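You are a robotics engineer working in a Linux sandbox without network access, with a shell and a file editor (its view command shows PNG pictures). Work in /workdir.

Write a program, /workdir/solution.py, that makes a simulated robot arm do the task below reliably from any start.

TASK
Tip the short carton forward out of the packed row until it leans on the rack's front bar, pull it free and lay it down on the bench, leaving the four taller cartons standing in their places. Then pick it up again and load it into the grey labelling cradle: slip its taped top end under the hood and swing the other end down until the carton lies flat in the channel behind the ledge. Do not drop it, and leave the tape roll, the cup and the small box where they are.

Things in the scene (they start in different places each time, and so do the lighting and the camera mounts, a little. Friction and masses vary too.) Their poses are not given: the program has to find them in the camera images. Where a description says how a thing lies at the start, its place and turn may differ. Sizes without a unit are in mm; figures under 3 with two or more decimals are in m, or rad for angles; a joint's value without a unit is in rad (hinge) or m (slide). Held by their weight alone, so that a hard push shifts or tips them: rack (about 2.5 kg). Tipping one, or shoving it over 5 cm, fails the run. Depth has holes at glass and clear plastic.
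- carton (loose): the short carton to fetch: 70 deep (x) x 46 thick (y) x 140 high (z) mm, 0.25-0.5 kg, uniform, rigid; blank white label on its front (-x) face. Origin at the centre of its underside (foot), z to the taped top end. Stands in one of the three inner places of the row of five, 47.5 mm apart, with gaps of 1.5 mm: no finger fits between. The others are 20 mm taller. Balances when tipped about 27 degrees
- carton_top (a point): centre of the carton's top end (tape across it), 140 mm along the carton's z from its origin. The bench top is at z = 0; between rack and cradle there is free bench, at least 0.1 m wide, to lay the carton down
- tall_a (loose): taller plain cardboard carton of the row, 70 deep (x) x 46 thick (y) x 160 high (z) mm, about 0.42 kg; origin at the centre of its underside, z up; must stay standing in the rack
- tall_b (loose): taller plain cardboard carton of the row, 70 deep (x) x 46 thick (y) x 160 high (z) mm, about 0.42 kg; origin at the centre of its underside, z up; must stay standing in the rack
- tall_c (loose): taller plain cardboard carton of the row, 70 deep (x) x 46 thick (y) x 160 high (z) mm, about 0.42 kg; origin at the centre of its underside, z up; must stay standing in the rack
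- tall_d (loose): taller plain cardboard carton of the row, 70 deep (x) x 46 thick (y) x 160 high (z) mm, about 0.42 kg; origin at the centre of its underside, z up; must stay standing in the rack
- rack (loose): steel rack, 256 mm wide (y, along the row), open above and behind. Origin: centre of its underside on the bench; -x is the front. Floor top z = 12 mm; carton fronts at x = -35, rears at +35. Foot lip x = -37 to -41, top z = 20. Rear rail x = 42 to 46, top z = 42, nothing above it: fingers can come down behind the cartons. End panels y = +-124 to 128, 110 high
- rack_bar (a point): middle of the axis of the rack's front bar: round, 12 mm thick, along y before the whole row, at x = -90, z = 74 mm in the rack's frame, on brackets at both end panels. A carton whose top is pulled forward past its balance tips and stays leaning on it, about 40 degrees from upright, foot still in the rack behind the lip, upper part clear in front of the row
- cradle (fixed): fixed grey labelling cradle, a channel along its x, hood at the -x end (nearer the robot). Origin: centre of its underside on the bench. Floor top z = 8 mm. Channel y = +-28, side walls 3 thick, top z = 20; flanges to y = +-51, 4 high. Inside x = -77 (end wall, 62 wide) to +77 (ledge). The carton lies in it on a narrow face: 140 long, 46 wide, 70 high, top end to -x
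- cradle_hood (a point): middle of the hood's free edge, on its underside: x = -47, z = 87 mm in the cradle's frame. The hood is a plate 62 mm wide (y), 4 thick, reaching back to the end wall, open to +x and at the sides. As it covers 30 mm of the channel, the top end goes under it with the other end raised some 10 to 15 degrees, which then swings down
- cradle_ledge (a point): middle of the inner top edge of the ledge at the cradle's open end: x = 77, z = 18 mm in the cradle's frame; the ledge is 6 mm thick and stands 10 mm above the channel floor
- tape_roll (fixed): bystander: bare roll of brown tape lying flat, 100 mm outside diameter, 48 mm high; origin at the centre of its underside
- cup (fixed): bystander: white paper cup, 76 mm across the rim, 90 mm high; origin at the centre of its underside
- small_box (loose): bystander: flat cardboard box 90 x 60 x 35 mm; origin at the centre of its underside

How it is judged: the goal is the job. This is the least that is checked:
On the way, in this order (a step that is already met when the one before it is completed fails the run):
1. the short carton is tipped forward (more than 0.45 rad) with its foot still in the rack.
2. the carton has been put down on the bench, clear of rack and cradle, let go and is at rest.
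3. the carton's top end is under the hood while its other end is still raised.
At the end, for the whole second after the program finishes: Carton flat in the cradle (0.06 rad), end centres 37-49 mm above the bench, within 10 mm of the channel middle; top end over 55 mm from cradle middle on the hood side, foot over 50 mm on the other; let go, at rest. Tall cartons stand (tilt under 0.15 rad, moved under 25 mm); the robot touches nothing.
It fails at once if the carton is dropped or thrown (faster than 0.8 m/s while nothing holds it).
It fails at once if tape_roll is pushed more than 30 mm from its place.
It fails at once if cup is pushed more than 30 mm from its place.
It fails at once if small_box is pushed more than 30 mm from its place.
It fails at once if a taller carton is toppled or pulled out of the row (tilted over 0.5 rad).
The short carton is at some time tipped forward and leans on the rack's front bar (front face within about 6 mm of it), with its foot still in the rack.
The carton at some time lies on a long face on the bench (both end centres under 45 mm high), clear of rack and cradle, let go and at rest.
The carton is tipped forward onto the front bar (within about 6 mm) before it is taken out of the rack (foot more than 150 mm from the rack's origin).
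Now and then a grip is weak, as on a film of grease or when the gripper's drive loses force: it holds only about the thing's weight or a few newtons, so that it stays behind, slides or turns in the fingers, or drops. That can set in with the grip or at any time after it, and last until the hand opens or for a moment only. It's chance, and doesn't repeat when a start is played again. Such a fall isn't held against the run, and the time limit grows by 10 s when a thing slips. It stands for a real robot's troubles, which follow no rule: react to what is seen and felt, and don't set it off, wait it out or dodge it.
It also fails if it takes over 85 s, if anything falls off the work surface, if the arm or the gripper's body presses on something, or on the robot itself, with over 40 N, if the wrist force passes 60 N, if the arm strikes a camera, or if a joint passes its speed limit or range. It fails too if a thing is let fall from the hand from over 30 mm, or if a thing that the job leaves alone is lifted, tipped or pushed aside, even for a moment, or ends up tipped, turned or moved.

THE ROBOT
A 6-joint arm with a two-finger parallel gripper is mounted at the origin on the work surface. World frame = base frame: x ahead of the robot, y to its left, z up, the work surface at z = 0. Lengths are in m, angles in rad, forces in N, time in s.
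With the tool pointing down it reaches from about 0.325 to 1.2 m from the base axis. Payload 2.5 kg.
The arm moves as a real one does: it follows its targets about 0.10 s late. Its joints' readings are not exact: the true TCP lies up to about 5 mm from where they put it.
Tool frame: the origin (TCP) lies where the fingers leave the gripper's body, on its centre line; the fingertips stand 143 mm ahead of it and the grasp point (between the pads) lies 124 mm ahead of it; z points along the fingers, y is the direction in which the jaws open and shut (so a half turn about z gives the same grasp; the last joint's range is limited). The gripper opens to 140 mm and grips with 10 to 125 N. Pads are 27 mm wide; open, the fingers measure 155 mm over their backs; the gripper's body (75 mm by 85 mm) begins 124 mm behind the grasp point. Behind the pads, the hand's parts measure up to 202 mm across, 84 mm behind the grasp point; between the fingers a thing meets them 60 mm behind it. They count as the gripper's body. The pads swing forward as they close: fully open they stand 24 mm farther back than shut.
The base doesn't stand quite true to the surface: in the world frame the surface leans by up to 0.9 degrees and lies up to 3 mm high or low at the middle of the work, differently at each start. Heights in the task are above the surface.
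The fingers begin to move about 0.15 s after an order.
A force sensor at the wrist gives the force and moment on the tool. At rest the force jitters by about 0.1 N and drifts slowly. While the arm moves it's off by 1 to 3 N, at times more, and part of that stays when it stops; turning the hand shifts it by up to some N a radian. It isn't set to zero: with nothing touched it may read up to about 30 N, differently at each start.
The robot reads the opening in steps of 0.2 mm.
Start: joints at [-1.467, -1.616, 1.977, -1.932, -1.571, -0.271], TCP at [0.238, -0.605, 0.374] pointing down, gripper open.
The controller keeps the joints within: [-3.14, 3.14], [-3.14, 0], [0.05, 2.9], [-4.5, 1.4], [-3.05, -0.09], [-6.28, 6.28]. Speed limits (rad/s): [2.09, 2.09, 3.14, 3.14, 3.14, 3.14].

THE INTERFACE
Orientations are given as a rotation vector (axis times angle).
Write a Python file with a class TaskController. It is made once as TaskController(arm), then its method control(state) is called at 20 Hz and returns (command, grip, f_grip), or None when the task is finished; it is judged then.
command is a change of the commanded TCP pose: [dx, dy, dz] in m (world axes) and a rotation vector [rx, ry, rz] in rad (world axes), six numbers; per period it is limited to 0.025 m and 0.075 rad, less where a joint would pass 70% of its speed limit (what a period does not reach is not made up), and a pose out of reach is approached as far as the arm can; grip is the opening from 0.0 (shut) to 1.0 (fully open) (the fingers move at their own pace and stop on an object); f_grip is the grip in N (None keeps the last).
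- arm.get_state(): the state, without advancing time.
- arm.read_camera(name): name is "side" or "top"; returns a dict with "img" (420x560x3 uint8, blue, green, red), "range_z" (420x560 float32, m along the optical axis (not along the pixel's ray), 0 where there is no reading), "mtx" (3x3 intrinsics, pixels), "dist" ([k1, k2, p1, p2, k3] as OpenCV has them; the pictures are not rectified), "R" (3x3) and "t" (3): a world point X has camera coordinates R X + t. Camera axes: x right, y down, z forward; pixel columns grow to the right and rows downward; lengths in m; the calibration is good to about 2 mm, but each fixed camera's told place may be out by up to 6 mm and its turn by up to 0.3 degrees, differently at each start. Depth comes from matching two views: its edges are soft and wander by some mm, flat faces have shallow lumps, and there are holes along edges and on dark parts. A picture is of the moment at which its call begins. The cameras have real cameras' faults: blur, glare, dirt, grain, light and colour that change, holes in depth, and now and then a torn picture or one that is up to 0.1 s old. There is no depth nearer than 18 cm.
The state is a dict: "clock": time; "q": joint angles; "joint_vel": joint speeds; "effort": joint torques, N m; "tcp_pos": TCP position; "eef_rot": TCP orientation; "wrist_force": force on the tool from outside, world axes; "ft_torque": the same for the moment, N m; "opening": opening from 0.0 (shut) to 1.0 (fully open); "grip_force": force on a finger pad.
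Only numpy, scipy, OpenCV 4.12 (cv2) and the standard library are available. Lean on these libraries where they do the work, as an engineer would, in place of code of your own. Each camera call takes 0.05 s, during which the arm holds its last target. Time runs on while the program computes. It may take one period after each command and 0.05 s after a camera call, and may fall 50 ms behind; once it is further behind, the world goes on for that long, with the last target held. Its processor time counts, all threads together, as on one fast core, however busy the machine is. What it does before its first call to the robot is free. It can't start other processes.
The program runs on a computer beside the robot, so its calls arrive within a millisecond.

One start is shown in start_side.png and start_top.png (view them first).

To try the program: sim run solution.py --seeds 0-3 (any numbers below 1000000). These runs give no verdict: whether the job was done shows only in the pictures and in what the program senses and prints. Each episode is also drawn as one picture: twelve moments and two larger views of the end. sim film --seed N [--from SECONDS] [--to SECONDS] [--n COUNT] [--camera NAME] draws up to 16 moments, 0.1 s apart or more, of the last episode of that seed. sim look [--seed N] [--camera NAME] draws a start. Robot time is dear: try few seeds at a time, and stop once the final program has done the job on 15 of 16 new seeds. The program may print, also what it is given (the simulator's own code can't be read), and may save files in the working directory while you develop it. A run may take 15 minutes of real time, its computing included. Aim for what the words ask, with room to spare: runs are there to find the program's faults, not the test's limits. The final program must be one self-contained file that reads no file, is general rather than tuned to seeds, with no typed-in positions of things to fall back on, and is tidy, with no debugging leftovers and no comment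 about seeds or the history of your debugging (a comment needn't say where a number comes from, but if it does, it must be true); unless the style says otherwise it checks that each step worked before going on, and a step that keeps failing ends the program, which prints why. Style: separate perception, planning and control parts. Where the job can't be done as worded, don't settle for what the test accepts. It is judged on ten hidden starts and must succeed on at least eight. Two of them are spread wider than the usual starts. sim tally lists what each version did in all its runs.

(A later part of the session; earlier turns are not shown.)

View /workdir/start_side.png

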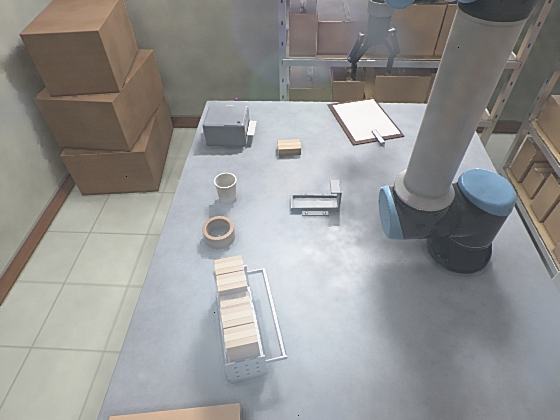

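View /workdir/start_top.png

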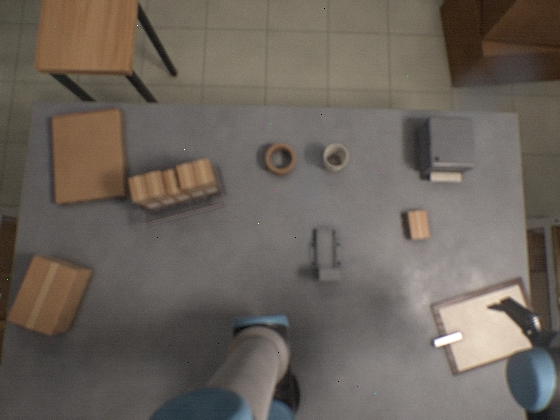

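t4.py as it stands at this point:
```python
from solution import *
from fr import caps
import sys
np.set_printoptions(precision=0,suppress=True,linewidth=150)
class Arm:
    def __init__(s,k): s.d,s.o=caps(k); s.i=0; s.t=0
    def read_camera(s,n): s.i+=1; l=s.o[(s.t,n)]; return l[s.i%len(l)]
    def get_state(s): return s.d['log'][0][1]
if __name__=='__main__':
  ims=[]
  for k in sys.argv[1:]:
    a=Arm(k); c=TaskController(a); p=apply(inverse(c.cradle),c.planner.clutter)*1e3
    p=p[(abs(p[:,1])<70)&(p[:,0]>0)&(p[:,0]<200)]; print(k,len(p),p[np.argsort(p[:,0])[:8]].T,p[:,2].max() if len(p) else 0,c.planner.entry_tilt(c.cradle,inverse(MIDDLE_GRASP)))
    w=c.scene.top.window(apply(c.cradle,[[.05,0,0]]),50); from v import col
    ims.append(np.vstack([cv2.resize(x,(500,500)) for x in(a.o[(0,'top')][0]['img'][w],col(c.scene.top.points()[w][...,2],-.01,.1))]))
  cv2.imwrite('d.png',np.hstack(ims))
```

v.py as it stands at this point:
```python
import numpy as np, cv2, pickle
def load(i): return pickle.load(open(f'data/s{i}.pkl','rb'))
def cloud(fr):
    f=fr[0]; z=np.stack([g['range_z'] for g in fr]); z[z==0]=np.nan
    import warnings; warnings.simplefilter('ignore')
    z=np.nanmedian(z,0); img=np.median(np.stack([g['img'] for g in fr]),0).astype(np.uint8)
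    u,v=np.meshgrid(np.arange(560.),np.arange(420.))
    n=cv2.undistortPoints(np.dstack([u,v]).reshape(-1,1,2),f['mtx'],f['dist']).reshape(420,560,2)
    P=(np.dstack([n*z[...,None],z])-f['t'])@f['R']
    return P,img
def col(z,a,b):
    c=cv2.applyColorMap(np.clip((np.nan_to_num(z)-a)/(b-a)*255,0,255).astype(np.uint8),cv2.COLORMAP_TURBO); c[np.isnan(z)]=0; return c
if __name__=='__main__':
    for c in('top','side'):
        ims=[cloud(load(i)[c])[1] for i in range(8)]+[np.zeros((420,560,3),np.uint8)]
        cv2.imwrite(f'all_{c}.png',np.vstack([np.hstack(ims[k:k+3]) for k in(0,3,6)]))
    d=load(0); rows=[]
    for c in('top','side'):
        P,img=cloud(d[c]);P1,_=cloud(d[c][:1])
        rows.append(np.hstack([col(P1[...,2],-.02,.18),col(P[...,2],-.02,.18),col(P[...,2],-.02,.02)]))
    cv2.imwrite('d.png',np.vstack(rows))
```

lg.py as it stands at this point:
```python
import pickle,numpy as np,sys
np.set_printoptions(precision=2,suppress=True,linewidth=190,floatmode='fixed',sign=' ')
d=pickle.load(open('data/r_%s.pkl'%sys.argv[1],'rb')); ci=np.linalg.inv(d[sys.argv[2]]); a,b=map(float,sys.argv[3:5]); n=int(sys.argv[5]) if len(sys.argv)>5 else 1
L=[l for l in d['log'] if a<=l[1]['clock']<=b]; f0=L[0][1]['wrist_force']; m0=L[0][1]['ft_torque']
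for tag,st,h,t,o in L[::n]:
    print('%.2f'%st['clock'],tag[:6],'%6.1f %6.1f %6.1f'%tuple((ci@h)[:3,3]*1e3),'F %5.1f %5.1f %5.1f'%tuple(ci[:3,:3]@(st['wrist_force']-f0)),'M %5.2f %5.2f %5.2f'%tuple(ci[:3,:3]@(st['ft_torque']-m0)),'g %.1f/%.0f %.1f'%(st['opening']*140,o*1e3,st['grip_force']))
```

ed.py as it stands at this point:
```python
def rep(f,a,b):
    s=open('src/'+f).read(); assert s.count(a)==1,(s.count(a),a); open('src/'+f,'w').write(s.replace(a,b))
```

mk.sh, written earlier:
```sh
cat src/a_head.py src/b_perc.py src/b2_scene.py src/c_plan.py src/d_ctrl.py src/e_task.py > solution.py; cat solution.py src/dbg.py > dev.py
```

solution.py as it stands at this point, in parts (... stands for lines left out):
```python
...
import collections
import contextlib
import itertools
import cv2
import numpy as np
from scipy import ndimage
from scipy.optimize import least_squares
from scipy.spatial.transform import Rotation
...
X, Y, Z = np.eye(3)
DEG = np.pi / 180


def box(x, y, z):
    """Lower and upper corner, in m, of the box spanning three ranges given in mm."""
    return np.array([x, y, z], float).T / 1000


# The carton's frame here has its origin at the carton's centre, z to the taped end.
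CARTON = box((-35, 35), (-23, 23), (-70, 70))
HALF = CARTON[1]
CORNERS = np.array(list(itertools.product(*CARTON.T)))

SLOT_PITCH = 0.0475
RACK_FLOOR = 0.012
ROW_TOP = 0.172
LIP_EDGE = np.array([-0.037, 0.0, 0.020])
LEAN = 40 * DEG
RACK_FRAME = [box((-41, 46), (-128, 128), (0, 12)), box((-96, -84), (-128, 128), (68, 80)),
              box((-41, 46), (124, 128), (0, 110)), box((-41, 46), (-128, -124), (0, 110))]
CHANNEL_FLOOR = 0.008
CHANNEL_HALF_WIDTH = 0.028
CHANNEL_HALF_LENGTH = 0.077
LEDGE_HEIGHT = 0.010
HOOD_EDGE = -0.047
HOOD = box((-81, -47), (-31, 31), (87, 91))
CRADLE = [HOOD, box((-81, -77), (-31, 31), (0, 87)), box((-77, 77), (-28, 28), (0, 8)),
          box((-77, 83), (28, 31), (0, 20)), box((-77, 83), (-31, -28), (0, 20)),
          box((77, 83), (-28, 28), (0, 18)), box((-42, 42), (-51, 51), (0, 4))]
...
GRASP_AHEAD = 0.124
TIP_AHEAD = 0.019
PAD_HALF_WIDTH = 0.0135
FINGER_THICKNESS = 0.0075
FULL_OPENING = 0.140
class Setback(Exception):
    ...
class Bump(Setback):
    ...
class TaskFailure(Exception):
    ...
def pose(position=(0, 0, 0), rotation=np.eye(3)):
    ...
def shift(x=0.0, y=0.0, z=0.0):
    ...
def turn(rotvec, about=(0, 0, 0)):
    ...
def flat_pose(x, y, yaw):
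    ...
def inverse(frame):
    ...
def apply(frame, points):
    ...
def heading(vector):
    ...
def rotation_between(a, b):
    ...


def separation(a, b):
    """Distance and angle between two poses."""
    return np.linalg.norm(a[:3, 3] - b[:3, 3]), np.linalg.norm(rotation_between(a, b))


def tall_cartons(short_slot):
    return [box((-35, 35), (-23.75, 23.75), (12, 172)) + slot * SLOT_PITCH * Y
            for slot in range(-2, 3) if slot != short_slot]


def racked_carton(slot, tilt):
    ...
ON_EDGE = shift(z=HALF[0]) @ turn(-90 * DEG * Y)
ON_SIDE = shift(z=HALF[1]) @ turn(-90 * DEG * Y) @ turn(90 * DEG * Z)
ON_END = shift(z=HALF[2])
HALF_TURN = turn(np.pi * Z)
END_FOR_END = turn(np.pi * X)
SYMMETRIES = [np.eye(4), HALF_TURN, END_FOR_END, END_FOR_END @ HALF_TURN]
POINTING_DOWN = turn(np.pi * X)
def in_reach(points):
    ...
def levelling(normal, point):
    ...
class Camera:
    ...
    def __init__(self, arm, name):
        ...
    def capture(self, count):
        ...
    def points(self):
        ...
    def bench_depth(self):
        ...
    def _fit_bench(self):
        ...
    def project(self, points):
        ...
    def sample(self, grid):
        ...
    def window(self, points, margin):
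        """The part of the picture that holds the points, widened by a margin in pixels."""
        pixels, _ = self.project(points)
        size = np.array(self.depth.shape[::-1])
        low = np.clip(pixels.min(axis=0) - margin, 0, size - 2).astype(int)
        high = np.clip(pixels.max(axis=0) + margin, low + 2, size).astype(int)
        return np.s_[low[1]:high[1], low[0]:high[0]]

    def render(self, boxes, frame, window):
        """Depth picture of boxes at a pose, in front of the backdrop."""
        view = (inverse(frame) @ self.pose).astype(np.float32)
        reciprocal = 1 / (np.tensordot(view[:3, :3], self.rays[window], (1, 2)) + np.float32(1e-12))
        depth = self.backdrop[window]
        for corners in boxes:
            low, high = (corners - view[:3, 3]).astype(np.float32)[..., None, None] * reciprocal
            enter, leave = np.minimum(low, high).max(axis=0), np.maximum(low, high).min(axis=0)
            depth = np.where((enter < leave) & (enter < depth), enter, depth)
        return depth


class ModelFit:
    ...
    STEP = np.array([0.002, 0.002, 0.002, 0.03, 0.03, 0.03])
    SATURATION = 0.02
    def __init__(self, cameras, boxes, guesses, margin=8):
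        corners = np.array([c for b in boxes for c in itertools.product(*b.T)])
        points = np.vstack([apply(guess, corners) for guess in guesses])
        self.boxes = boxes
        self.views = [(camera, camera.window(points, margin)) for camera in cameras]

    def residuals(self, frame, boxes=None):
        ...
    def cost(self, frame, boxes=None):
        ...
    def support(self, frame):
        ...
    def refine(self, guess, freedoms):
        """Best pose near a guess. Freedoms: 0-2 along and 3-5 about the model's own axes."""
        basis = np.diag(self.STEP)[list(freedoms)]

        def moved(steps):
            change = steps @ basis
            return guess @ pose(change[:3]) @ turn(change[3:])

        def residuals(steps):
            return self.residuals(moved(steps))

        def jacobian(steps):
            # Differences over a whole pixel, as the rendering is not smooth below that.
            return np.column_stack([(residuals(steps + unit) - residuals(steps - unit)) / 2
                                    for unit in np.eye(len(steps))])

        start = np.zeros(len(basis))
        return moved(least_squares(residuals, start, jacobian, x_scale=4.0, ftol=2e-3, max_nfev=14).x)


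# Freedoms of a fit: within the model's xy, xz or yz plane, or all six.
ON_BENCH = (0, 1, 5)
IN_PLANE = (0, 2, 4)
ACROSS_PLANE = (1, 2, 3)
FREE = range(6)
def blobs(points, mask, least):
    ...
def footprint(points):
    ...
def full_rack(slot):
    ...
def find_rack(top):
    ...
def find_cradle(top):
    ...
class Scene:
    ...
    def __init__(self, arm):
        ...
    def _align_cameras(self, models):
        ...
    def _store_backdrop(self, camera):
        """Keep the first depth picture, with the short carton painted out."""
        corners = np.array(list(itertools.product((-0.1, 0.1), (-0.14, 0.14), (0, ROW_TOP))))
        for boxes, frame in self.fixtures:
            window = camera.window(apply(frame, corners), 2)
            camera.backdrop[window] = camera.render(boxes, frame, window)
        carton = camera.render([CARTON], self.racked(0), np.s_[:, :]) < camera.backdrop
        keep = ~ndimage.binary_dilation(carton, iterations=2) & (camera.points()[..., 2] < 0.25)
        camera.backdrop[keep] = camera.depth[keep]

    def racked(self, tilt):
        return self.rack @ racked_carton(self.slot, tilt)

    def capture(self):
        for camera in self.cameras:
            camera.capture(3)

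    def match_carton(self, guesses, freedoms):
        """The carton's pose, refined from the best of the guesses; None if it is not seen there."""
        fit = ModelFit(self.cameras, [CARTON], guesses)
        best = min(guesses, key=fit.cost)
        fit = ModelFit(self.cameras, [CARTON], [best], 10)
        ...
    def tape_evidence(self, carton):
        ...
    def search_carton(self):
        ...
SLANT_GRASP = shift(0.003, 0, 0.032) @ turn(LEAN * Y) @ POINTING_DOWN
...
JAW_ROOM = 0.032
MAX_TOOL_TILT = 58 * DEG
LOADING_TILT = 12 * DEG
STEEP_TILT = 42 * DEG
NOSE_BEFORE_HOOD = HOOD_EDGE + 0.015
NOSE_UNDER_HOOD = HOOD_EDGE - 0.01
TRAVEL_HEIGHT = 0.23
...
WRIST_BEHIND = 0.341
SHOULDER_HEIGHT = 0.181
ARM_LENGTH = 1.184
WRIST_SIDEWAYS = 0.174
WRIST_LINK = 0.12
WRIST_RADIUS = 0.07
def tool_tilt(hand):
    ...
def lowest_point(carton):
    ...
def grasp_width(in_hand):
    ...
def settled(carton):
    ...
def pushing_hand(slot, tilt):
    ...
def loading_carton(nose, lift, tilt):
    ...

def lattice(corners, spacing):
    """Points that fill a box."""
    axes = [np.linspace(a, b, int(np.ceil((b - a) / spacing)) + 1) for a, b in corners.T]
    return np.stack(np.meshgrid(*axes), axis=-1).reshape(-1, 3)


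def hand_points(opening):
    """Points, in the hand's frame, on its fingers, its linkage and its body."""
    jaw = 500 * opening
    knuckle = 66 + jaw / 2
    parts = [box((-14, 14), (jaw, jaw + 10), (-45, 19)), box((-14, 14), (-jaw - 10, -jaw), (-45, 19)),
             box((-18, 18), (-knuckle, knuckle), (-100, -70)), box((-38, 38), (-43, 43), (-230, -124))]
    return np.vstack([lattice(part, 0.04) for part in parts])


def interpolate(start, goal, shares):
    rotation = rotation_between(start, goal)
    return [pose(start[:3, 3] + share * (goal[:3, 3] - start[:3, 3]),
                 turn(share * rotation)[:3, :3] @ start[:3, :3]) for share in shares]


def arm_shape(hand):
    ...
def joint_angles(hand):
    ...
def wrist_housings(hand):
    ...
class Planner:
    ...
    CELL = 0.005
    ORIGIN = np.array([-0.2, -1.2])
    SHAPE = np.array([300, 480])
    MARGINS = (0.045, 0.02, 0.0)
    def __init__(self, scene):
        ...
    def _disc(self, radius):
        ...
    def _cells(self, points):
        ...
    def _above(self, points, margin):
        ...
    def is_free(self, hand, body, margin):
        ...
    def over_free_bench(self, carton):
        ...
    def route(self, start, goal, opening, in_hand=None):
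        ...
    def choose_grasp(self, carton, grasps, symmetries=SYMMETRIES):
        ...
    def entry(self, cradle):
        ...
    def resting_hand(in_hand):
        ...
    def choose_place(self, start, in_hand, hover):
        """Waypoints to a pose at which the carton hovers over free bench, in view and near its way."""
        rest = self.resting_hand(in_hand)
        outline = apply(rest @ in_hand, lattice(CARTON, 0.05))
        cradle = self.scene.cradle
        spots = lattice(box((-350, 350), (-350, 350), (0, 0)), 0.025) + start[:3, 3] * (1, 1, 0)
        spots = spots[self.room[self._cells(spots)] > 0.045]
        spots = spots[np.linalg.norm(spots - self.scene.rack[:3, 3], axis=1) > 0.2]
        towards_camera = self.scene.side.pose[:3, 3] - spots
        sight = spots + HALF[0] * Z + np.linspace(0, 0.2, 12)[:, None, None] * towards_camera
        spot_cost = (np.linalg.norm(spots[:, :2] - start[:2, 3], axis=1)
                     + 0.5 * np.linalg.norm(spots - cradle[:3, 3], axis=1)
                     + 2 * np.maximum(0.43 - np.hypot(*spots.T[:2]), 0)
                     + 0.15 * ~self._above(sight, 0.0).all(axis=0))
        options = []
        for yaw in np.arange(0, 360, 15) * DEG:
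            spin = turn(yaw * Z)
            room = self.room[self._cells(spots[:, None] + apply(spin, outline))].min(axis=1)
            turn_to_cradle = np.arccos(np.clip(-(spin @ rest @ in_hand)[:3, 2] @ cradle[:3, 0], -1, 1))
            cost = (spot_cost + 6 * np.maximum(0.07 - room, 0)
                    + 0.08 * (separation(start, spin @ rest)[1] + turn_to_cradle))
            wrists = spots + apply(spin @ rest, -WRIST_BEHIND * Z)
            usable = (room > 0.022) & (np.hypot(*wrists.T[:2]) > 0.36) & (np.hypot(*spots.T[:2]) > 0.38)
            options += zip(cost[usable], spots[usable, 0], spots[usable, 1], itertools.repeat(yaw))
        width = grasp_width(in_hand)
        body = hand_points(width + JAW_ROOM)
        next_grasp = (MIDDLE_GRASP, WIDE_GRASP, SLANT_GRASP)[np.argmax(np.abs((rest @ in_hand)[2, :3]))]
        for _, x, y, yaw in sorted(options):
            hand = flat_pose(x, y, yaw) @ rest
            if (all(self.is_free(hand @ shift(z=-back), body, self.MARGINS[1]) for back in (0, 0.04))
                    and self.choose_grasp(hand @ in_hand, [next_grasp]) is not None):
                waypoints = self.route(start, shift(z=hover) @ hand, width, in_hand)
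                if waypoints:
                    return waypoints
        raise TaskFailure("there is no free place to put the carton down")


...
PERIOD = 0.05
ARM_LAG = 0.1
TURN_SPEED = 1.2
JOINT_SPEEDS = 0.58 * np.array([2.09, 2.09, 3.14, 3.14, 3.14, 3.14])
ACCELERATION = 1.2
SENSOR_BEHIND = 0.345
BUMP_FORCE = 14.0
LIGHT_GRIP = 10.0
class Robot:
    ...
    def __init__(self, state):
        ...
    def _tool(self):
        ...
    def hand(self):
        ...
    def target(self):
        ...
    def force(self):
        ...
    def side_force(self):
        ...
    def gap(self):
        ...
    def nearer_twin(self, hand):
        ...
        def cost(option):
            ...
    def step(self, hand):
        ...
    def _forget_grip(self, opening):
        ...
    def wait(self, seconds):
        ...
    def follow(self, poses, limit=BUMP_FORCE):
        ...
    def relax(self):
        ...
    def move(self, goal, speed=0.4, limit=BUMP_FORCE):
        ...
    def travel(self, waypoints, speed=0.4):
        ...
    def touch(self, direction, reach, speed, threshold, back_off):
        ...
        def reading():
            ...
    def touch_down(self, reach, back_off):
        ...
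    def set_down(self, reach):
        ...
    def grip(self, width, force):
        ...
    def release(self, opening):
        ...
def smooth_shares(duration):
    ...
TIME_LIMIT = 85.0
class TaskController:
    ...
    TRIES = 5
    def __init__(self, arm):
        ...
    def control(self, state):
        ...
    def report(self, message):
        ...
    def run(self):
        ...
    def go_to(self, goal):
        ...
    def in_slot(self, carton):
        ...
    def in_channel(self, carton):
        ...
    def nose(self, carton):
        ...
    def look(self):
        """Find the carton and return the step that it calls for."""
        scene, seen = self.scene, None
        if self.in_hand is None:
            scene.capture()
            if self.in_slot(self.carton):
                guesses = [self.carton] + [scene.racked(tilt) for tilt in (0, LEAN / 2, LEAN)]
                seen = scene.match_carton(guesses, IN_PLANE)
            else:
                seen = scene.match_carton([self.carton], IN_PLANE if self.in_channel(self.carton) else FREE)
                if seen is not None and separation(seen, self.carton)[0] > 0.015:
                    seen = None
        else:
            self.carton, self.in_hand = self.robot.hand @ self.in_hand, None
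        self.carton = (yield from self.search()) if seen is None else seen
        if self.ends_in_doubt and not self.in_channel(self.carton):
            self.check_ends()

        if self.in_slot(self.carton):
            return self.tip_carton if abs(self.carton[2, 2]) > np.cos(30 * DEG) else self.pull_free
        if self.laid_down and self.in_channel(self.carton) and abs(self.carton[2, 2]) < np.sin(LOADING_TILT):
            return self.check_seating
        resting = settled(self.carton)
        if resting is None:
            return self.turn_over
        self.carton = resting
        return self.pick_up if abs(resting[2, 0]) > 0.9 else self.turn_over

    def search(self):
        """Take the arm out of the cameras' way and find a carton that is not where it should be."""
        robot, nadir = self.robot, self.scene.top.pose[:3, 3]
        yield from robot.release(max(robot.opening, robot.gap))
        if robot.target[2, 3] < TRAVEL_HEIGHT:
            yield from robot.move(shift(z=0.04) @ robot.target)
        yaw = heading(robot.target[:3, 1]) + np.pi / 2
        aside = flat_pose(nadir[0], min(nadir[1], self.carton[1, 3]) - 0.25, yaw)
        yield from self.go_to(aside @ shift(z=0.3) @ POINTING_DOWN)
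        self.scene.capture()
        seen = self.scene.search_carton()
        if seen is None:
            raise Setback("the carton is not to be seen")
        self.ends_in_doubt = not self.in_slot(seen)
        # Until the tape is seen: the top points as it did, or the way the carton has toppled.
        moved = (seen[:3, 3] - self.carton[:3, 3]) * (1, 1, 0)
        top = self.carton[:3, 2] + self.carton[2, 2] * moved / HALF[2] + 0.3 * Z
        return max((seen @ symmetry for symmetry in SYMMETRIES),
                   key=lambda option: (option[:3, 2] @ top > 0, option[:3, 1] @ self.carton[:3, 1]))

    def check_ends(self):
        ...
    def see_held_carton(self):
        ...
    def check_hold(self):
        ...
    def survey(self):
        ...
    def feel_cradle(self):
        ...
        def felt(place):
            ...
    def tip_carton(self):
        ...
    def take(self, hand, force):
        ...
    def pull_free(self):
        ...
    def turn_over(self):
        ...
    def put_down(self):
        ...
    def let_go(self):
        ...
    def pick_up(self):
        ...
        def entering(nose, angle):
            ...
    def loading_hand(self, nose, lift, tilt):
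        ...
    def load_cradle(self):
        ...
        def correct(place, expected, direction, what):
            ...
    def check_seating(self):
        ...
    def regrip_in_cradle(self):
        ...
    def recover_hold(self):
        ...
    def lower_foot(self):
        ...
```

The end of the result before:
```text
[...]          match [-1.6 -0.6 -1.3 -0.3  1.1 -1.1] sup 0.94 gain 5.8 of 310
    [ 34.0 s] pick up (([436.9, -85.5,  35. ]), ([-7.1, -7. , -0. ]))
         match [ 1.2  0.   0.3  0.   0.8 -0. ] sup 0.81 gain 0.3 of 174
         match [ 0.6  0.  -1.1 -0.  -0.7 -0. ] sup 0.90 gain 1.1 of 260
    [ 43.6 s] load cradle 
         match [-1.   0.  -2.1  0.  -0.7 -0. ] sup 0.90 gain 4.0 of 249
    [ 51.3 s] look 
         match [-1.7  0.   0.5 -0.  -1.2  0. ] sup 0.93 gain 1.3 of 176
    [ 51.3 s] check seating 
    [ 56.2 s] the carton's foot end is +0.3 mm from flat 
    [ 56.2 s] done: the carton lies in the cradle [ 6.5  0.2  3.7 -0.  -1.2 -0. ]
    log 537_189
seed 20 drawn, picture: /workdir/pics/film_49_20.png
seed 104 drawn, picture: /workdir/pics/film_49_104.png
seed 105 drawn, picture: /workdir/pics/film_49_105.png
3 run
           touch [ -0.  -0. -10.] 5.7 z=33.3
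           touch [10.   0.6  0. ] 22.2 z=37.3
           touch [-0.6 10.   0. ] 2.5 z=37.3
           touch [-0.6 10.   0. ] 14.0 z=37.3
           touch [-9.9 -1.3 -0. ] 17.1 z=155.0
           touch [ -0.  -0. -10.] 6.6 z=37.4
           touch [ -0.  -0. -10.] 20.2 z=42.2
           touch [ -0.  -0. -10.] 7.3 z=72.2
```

```bash
cd /workdir; cat > t7.py <<'E'
from t4 import *
from v import col
np.set_printoptions(precision=1)
a=Arm('491_191'); S=Scene(a); r=[]
for cam in S.cameras:
    T=ModelFit([cam],CRADLE,[S.cradle],12).refine(S.cradle,ON_BENCH); print(T[:2,3]*1e3,heading(T[:3,0])/DEG, heading(a.d['cradle'][:3,0])/DEG)
def crop(cam,p): 
    w=cam.window(np.array([p]),40); r.append(np.vstack([cv2.resize(x,(400,400)) for x in(cam.images[0][w],col(cam.points()[w][...,2],-.01,.04 if a.t==0 else .12))]))
for cam in S.cameras: crop(cam,S.cradle[:3,3])
for t in(35.3,44.1):
    a.t=min({t for t,n in a.o},key=lambda x:abs(x-t)); S.capture(); crop(S.side,[.442,-.1,.05])
cv2.imwrite('z.png',np.hstack(r))
for k,t,g in(('609_156',40.8,MIDDLE_GRASP),('546_186',35.3,FOOTWARD_GRASP),('647_141',37.3,MIDDLE_GRASP)):
    a=Arm(k); S=Scene(a); a.t=min({t for t,n in a.o},key=lambda x:abs(x-t)); S.capture()
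    h=min(a.d['log'],key=lambda l:abs(l[1]['clock']-a.t))[2]
    e=min((h@inverse(g),h@HALF_TURN@inverse(g)),key=lambda c:abs(c[2,2])); m=S.match_carton([shift(z=-s)@e for s in(0,.02,.04)],IN_PLANE)
    f=ModelFit(S.cameras,[CARTON],[e,m]); b=f.cost(m); print(k,np.array(separation(e,m))*[1e3,57],f.cost(e)-b,f.cost(m,[])-b)
E
python3 t7.py; python3 lg.py 491_191 cradle 42.6 47 4
```

View /workdir/z.png

```text
[ 414.9 -345.7] 0.816421100758587 -2.91201586911045
[ 414.9 -345.7] 0.8187719163644916 -2.91201586911045
609_156 [12.3  7.2] 57.20483525364466 251.36349242012113
546_186 [15.6  3.1] 105.04077601483368 286.995517310423
647_141 [32.9  2. ] 217.1659932526992 378.9743311856872
42.60 pick u   14.3  242.2   42.0 F   0.0   0.0   0.0 M  0.00  0.00  0.00 g 62.3/54 0.0
42.80 pick u   14.3  242.2   42.0 F   0.0  -0.2   0.2 M -0.01 -0.01 -0.00 g 54.2/49 0.0
43.00 pick u   14.0  242.4   42.0 F  -0.1   0.2   0.5 M  0.07  0.06  0.00 g 48.9/44 0.2
43.20 pick u   13.5  242.9   42.2 F   1.1  -0.4  -0.6 M -0.26 -0.43 -0.03 g 45.1/0 38.4
43.40 pick u   13.2  243.1   42.3 F   0.4  -0.0  -2.9 M -0.09 -0.16 -0.01 g 45.1/0 39.6
43.60 pick u   13.0  243.2   43.1 F  -0.4   0.0  -4.4 M -0.03  0.01  0.00 g 45.1/0 39.7
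43.80 pick u   13.0  243.2   51.2 F   0.4  -0.4  -4.2 M -0.23 -0.35 -0.02 g 45.1/0 39.8
44.00 pick u   13.2  243.1   60.4 F   0.1  -0.8  -2.9 M -0.04  0.02 -0.00 g 44.5/0 39.7
44.80 recove   13.2  243.1   62.3 F   0.2  -0.1  -2.8 M -0.10 -0.12  0.00 g 44.3/0 39.7
45.00 recove   12.9  243.2   67.0 F  -0.3   0.5  -4.4 M -0.01  0.02  0.00 g 44.1/0 41.4
45.50 put do   13.1  243.1   82.2 F   0.1   0.1  -4.0 M -0.02  0.00 -0.00 g 44.1/0 41.5
45.70 put do   13.0  243.1   81.3 F   0.5   0.8  -3.3 M -0.04 -0.03  0.01 g 44.1/0 41.5
45.90 put do   11.9  242.6   77.5 F   0.9  -0.3  -4.3 M -0.53  0.55  0.03 g 44.1/0 41.5
46.10 put do   11.3  241.5   76.8 F  -2.6  -1.5  -5.7 M -0.77  1.17  0.07 g 44.1/0 41.8
46.30 recove   11.9  242.4   79.3 F   0.7   0.0  -3.5 M -0.49  0.56  0.03 g 44.1/0 41.8
46.80 recove   11.7  242.4   79.2 F   0.1  -0.1  -4.0 M -0.52  0.59  0.04 g 44.1/0 41.8
47.00 recove   11.7  242.4   79.2 F  -0.2  -0.2  -3.7 M -0.51  0.59  0.04 g 44.1/0 41.8
```

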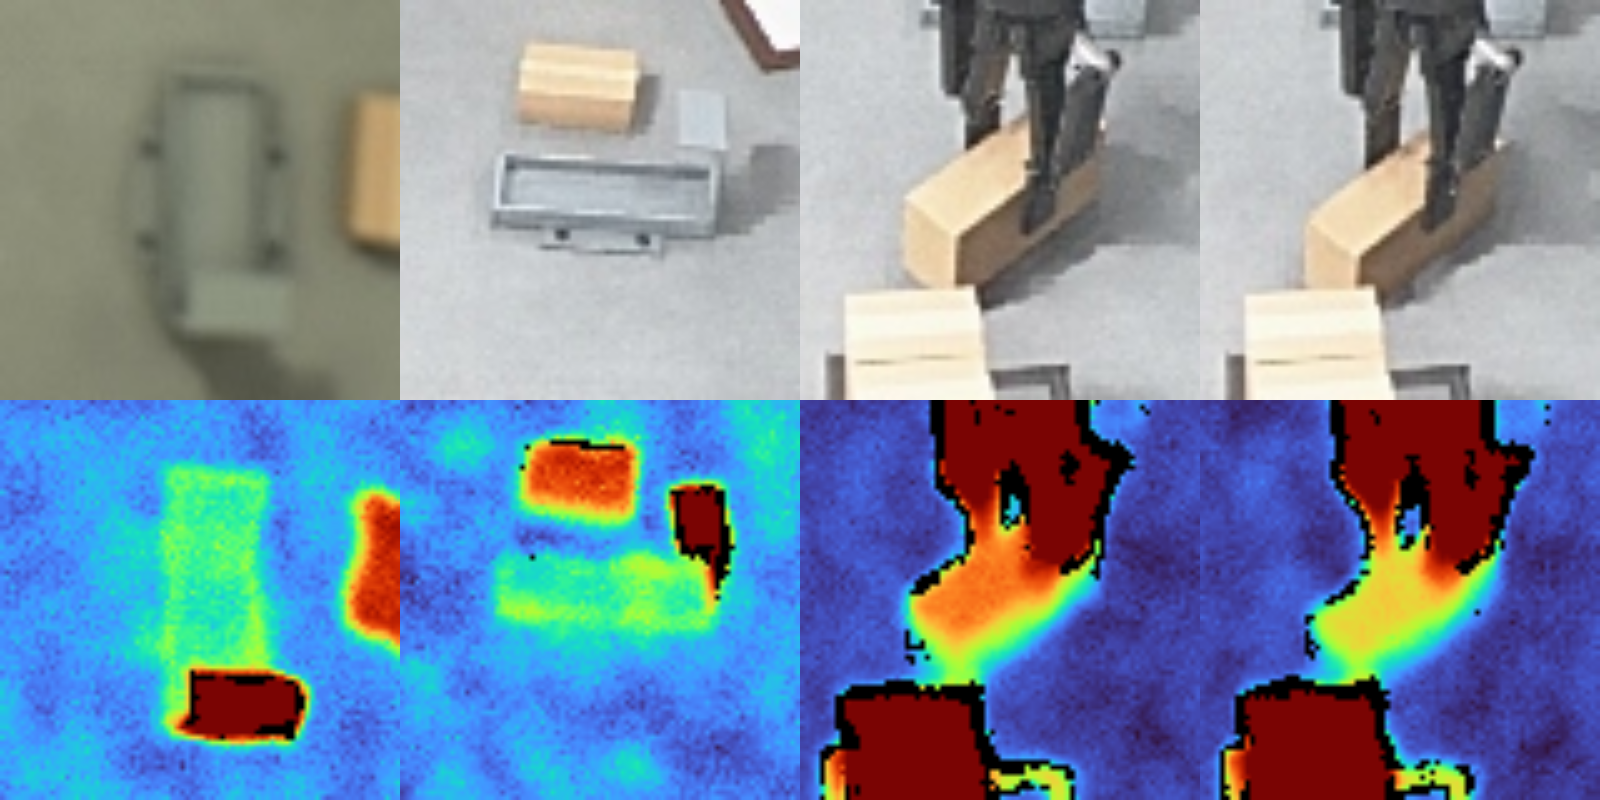

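```bash
cd /workdir; cp solution.py old.py; python3 - <<'E'
from ed import rep
rep('b_perc.py','''        start = np.zeros(len(basis))
        return moved(least_squares(residuals, start, jacobian, x_scale=4.0, ftol=2e-3, max_nfev=14).x)
''','''        steps = least_squares(residuals, np.zeros(len(basis)), jacobian, x_scale=4.0, ftol=2e-3, max_nfev=10).x
        # That roughness can stall the solver near the best pose; plain Gauss-Newton steps pass over it.
        for _ in range(3):
            steps -= np.clip(np.linalg.lstsq(jacobian(steps), residuals(steps), rcond=0.05)[0], -1, 1)
        return moved(steps)
''')
s=open('src/c_plan.py').read(); a=s.index('def hand_points'); b=s.index('def interpolate')
s=s[:a]+'''def hand_points(opening):
    return np.vstack([lattice(part, 0.04) for part in hand_boxes(opening)])


'''+s[b:]
s=s.replace("sight = spots + HALF[0] * Z + np.linspace(0, 0.2, 12)","sight = spots - 0.06 * Z + np.linspace(0.07, 0.27, 12)")
s=s.replace("        sight = spots","        # The line of sight is aimed under the spot, so that the bench before the spot shows too.\n        sight = spots")
open('src/c_plan.py','w').write(s)
rep('a_head.py','def tall_cartons','''def hand_boxes(opening):
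    """The fingers, their linkage and the gripper's body, in the hand's frame."""
    jaw = 500 * opening
    knuckle = 66 + jaw / 2
    return [box((-14, 14), (jaw, jaw + 10), (-45, 19)), box((-14, 14), (-jaw - 10, -jaw), (-45, 19)),
            box((-16, 16), (-jaw - 25, jaw + 25), (-70, -45)), box((-18, 18), (-knuckle, knuckle), (-124, -70)),
            box((-38, 38), (-43, 43), (-230, -124))]


def tall_cartons''')
rep('b_perc.py','''    def render(self, boxes, frame, window):
        """Depth picture of boxes at a pose, in front of the backdrop."""''','''    def blank_out(self, boxes, frame):
        """Discard the depth on and right around boxes at a pose."""
        window = self.window(apply(frame, corners_of(boxes)), 3)
        covered = self.render(boxes, frame, window) < self.backdrop[window]
        self.depth[window][ndimage.binary_dilation(covered, iterations=2)] = np.nan

    def render(self, boxes, frame, window):
        """Depth picture of boxes at a pose, in front of the backdrop."""''')
rep('b_perc.py','''        corners = np.array([c for b in boxes for c in itertools.product(*b.T)])
        points = np.vstack([apply(guess, corners) for''','''        points = np.vstack([apply(guess, corners_of(boxes)) for''')
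rep('a_head.py','''# The carton's frame here''','''def corners_of(boxes):
    return np.array([corner for each in boxes for corner in itertools.product(*each.T)])


# The carton's frame here''')
rep('a_head.py',"np.array(list(itertools.product(*CARTON.T)))","corners_of([CARTON])")
rep('b2_scene.py','''        corners = np.array(list(itertools.product((-0.1, 0.1), (-0.14, 0.14), (0, ROW_TOP))))
''','')
rep('b2_scene.py',"apply(frame, corners), 2)","apply(frame, corners_of(boxes)), 2)")
rep('b2_scene.py','''    def capture(self):
        for camera in self.cameras:
            camera.capture(3)
''','''    def capture(self, hand, opening):
        """Take new pictures, without the hand: its depth would blend into the carton's."""
        for camera in self.cameras:
            camera.capture(3)
            camera.blank_out(hand_boxes(opening), hand)
''')
s=open('src/e_task.py').read().replace("scene.capture()","scene.capture(self.robot.hand, self.robot.gap)"); open('src/e_task.py','w').write(s)
E
sh mk.sh; cat > t8.py <<'E'
from t4 import *
import old,glob
np.set_printoptions(precision=1)
for f in sorted(glob.glob('data/r_*')):
    k=f[7:-4]; a=Arm(k); S=Scene(a); O=old.Scene(a); L=a.d['log']; y=lambda T:heading(T[:3,0])/DEG
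    out='%s yaw %5.1f %5.1f |'%(k,y(O.cradle)-y(a.d['cradle']),y(S.cradle)-y(a.d['cradle']))
    for t in sorted({t for t,n in a.o if t>1 and (t,'side') in a.o}):
        i=min(range(len(L)),key=lambda i:abs(L[i][1]['clock']-t)); tag=L[i+1][0]
        if L[i][1]['grip_force']<20 or not (tag in('pick up','load cradle') or (tag=='put down' and t<31) or k=='491_191' and t<45): continue
        g=SLANT_GRASP if tag=='put down' else Planner(S).entry(S.cradle)[0]; h=L[i][2]; a.t=t
        S.capture(h,.046); O.capture(); es=[h@inverse(g),h@HALF_TURN@inverse(g)]; e=min(es,key=ModelFit(S.cameras,[CARTON],es).cost)
        r=[X_.match_carton([e],IN_PLANE) for X_ in(O,S)]
        out+=' '+'>'.join('None' if m is None else '%.0f/%.0f'%(separation(e,m)[0]*1e3,separation(e,m)[1]/DEG) for m in r)
        if r[1] is not None: F=ModelFit(S.cameras,[CARTON],[e,r[1]]); b=F.cost(r[1]); out+='(%.0f%%)'%(100*(F.cost(e)-b)/(F.cost(e,[])-b))
    G=np.array([(l[1]['opening']*140,l[1]['grip_force']) for l in L]); lab,n=ndimage.label((G[:,1]>25)&(G[:,0]>30))
    print(out,'dgap',[round(float(G[lab==j,0][5]-G[lab==j,0][5:].min()),1) for j in range(1,n+1) if (lab==j).sum()>8])
E
OPENBLAS_NUM_THREADS=1 python3 t8.py
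```

```text
454_259 yaw   0.9   0.6 | 3/0>2/2(3%) 3/1>1/0(0%) 3/4>4/5(6%) dgap [0.0, 0.0]
471_245 yaw  -1.6  -0.7 | 3/1>6/0(3%) 0/1>1/0(0%) 2/2>4/0(5%) dgap [0.2, 0.0]
491_191 yaw   3.7   4.0 | 4/2>4/1(1%) 3/1>3/0(1%) 9/10>6/6(6%) 4/5>7/7(6%) 10/10>15/4(30%) 13/7>18/2(34%) 7/4>7/4(4%) 8/4>8/2(13%) 9/4>9/2(11%) dgap [0.0, 0.0, 1.0, 0.0]
Traceback (most recent call last):
  File "/workdir/t8.py", line 8, in <module>
    i=min(range(len(L)),key=lambda i:abs(L[i][1]['clock']-t)); tag=L[i+1][0]
                                                                   ~^^^^^
IndexError: list index out of range
```

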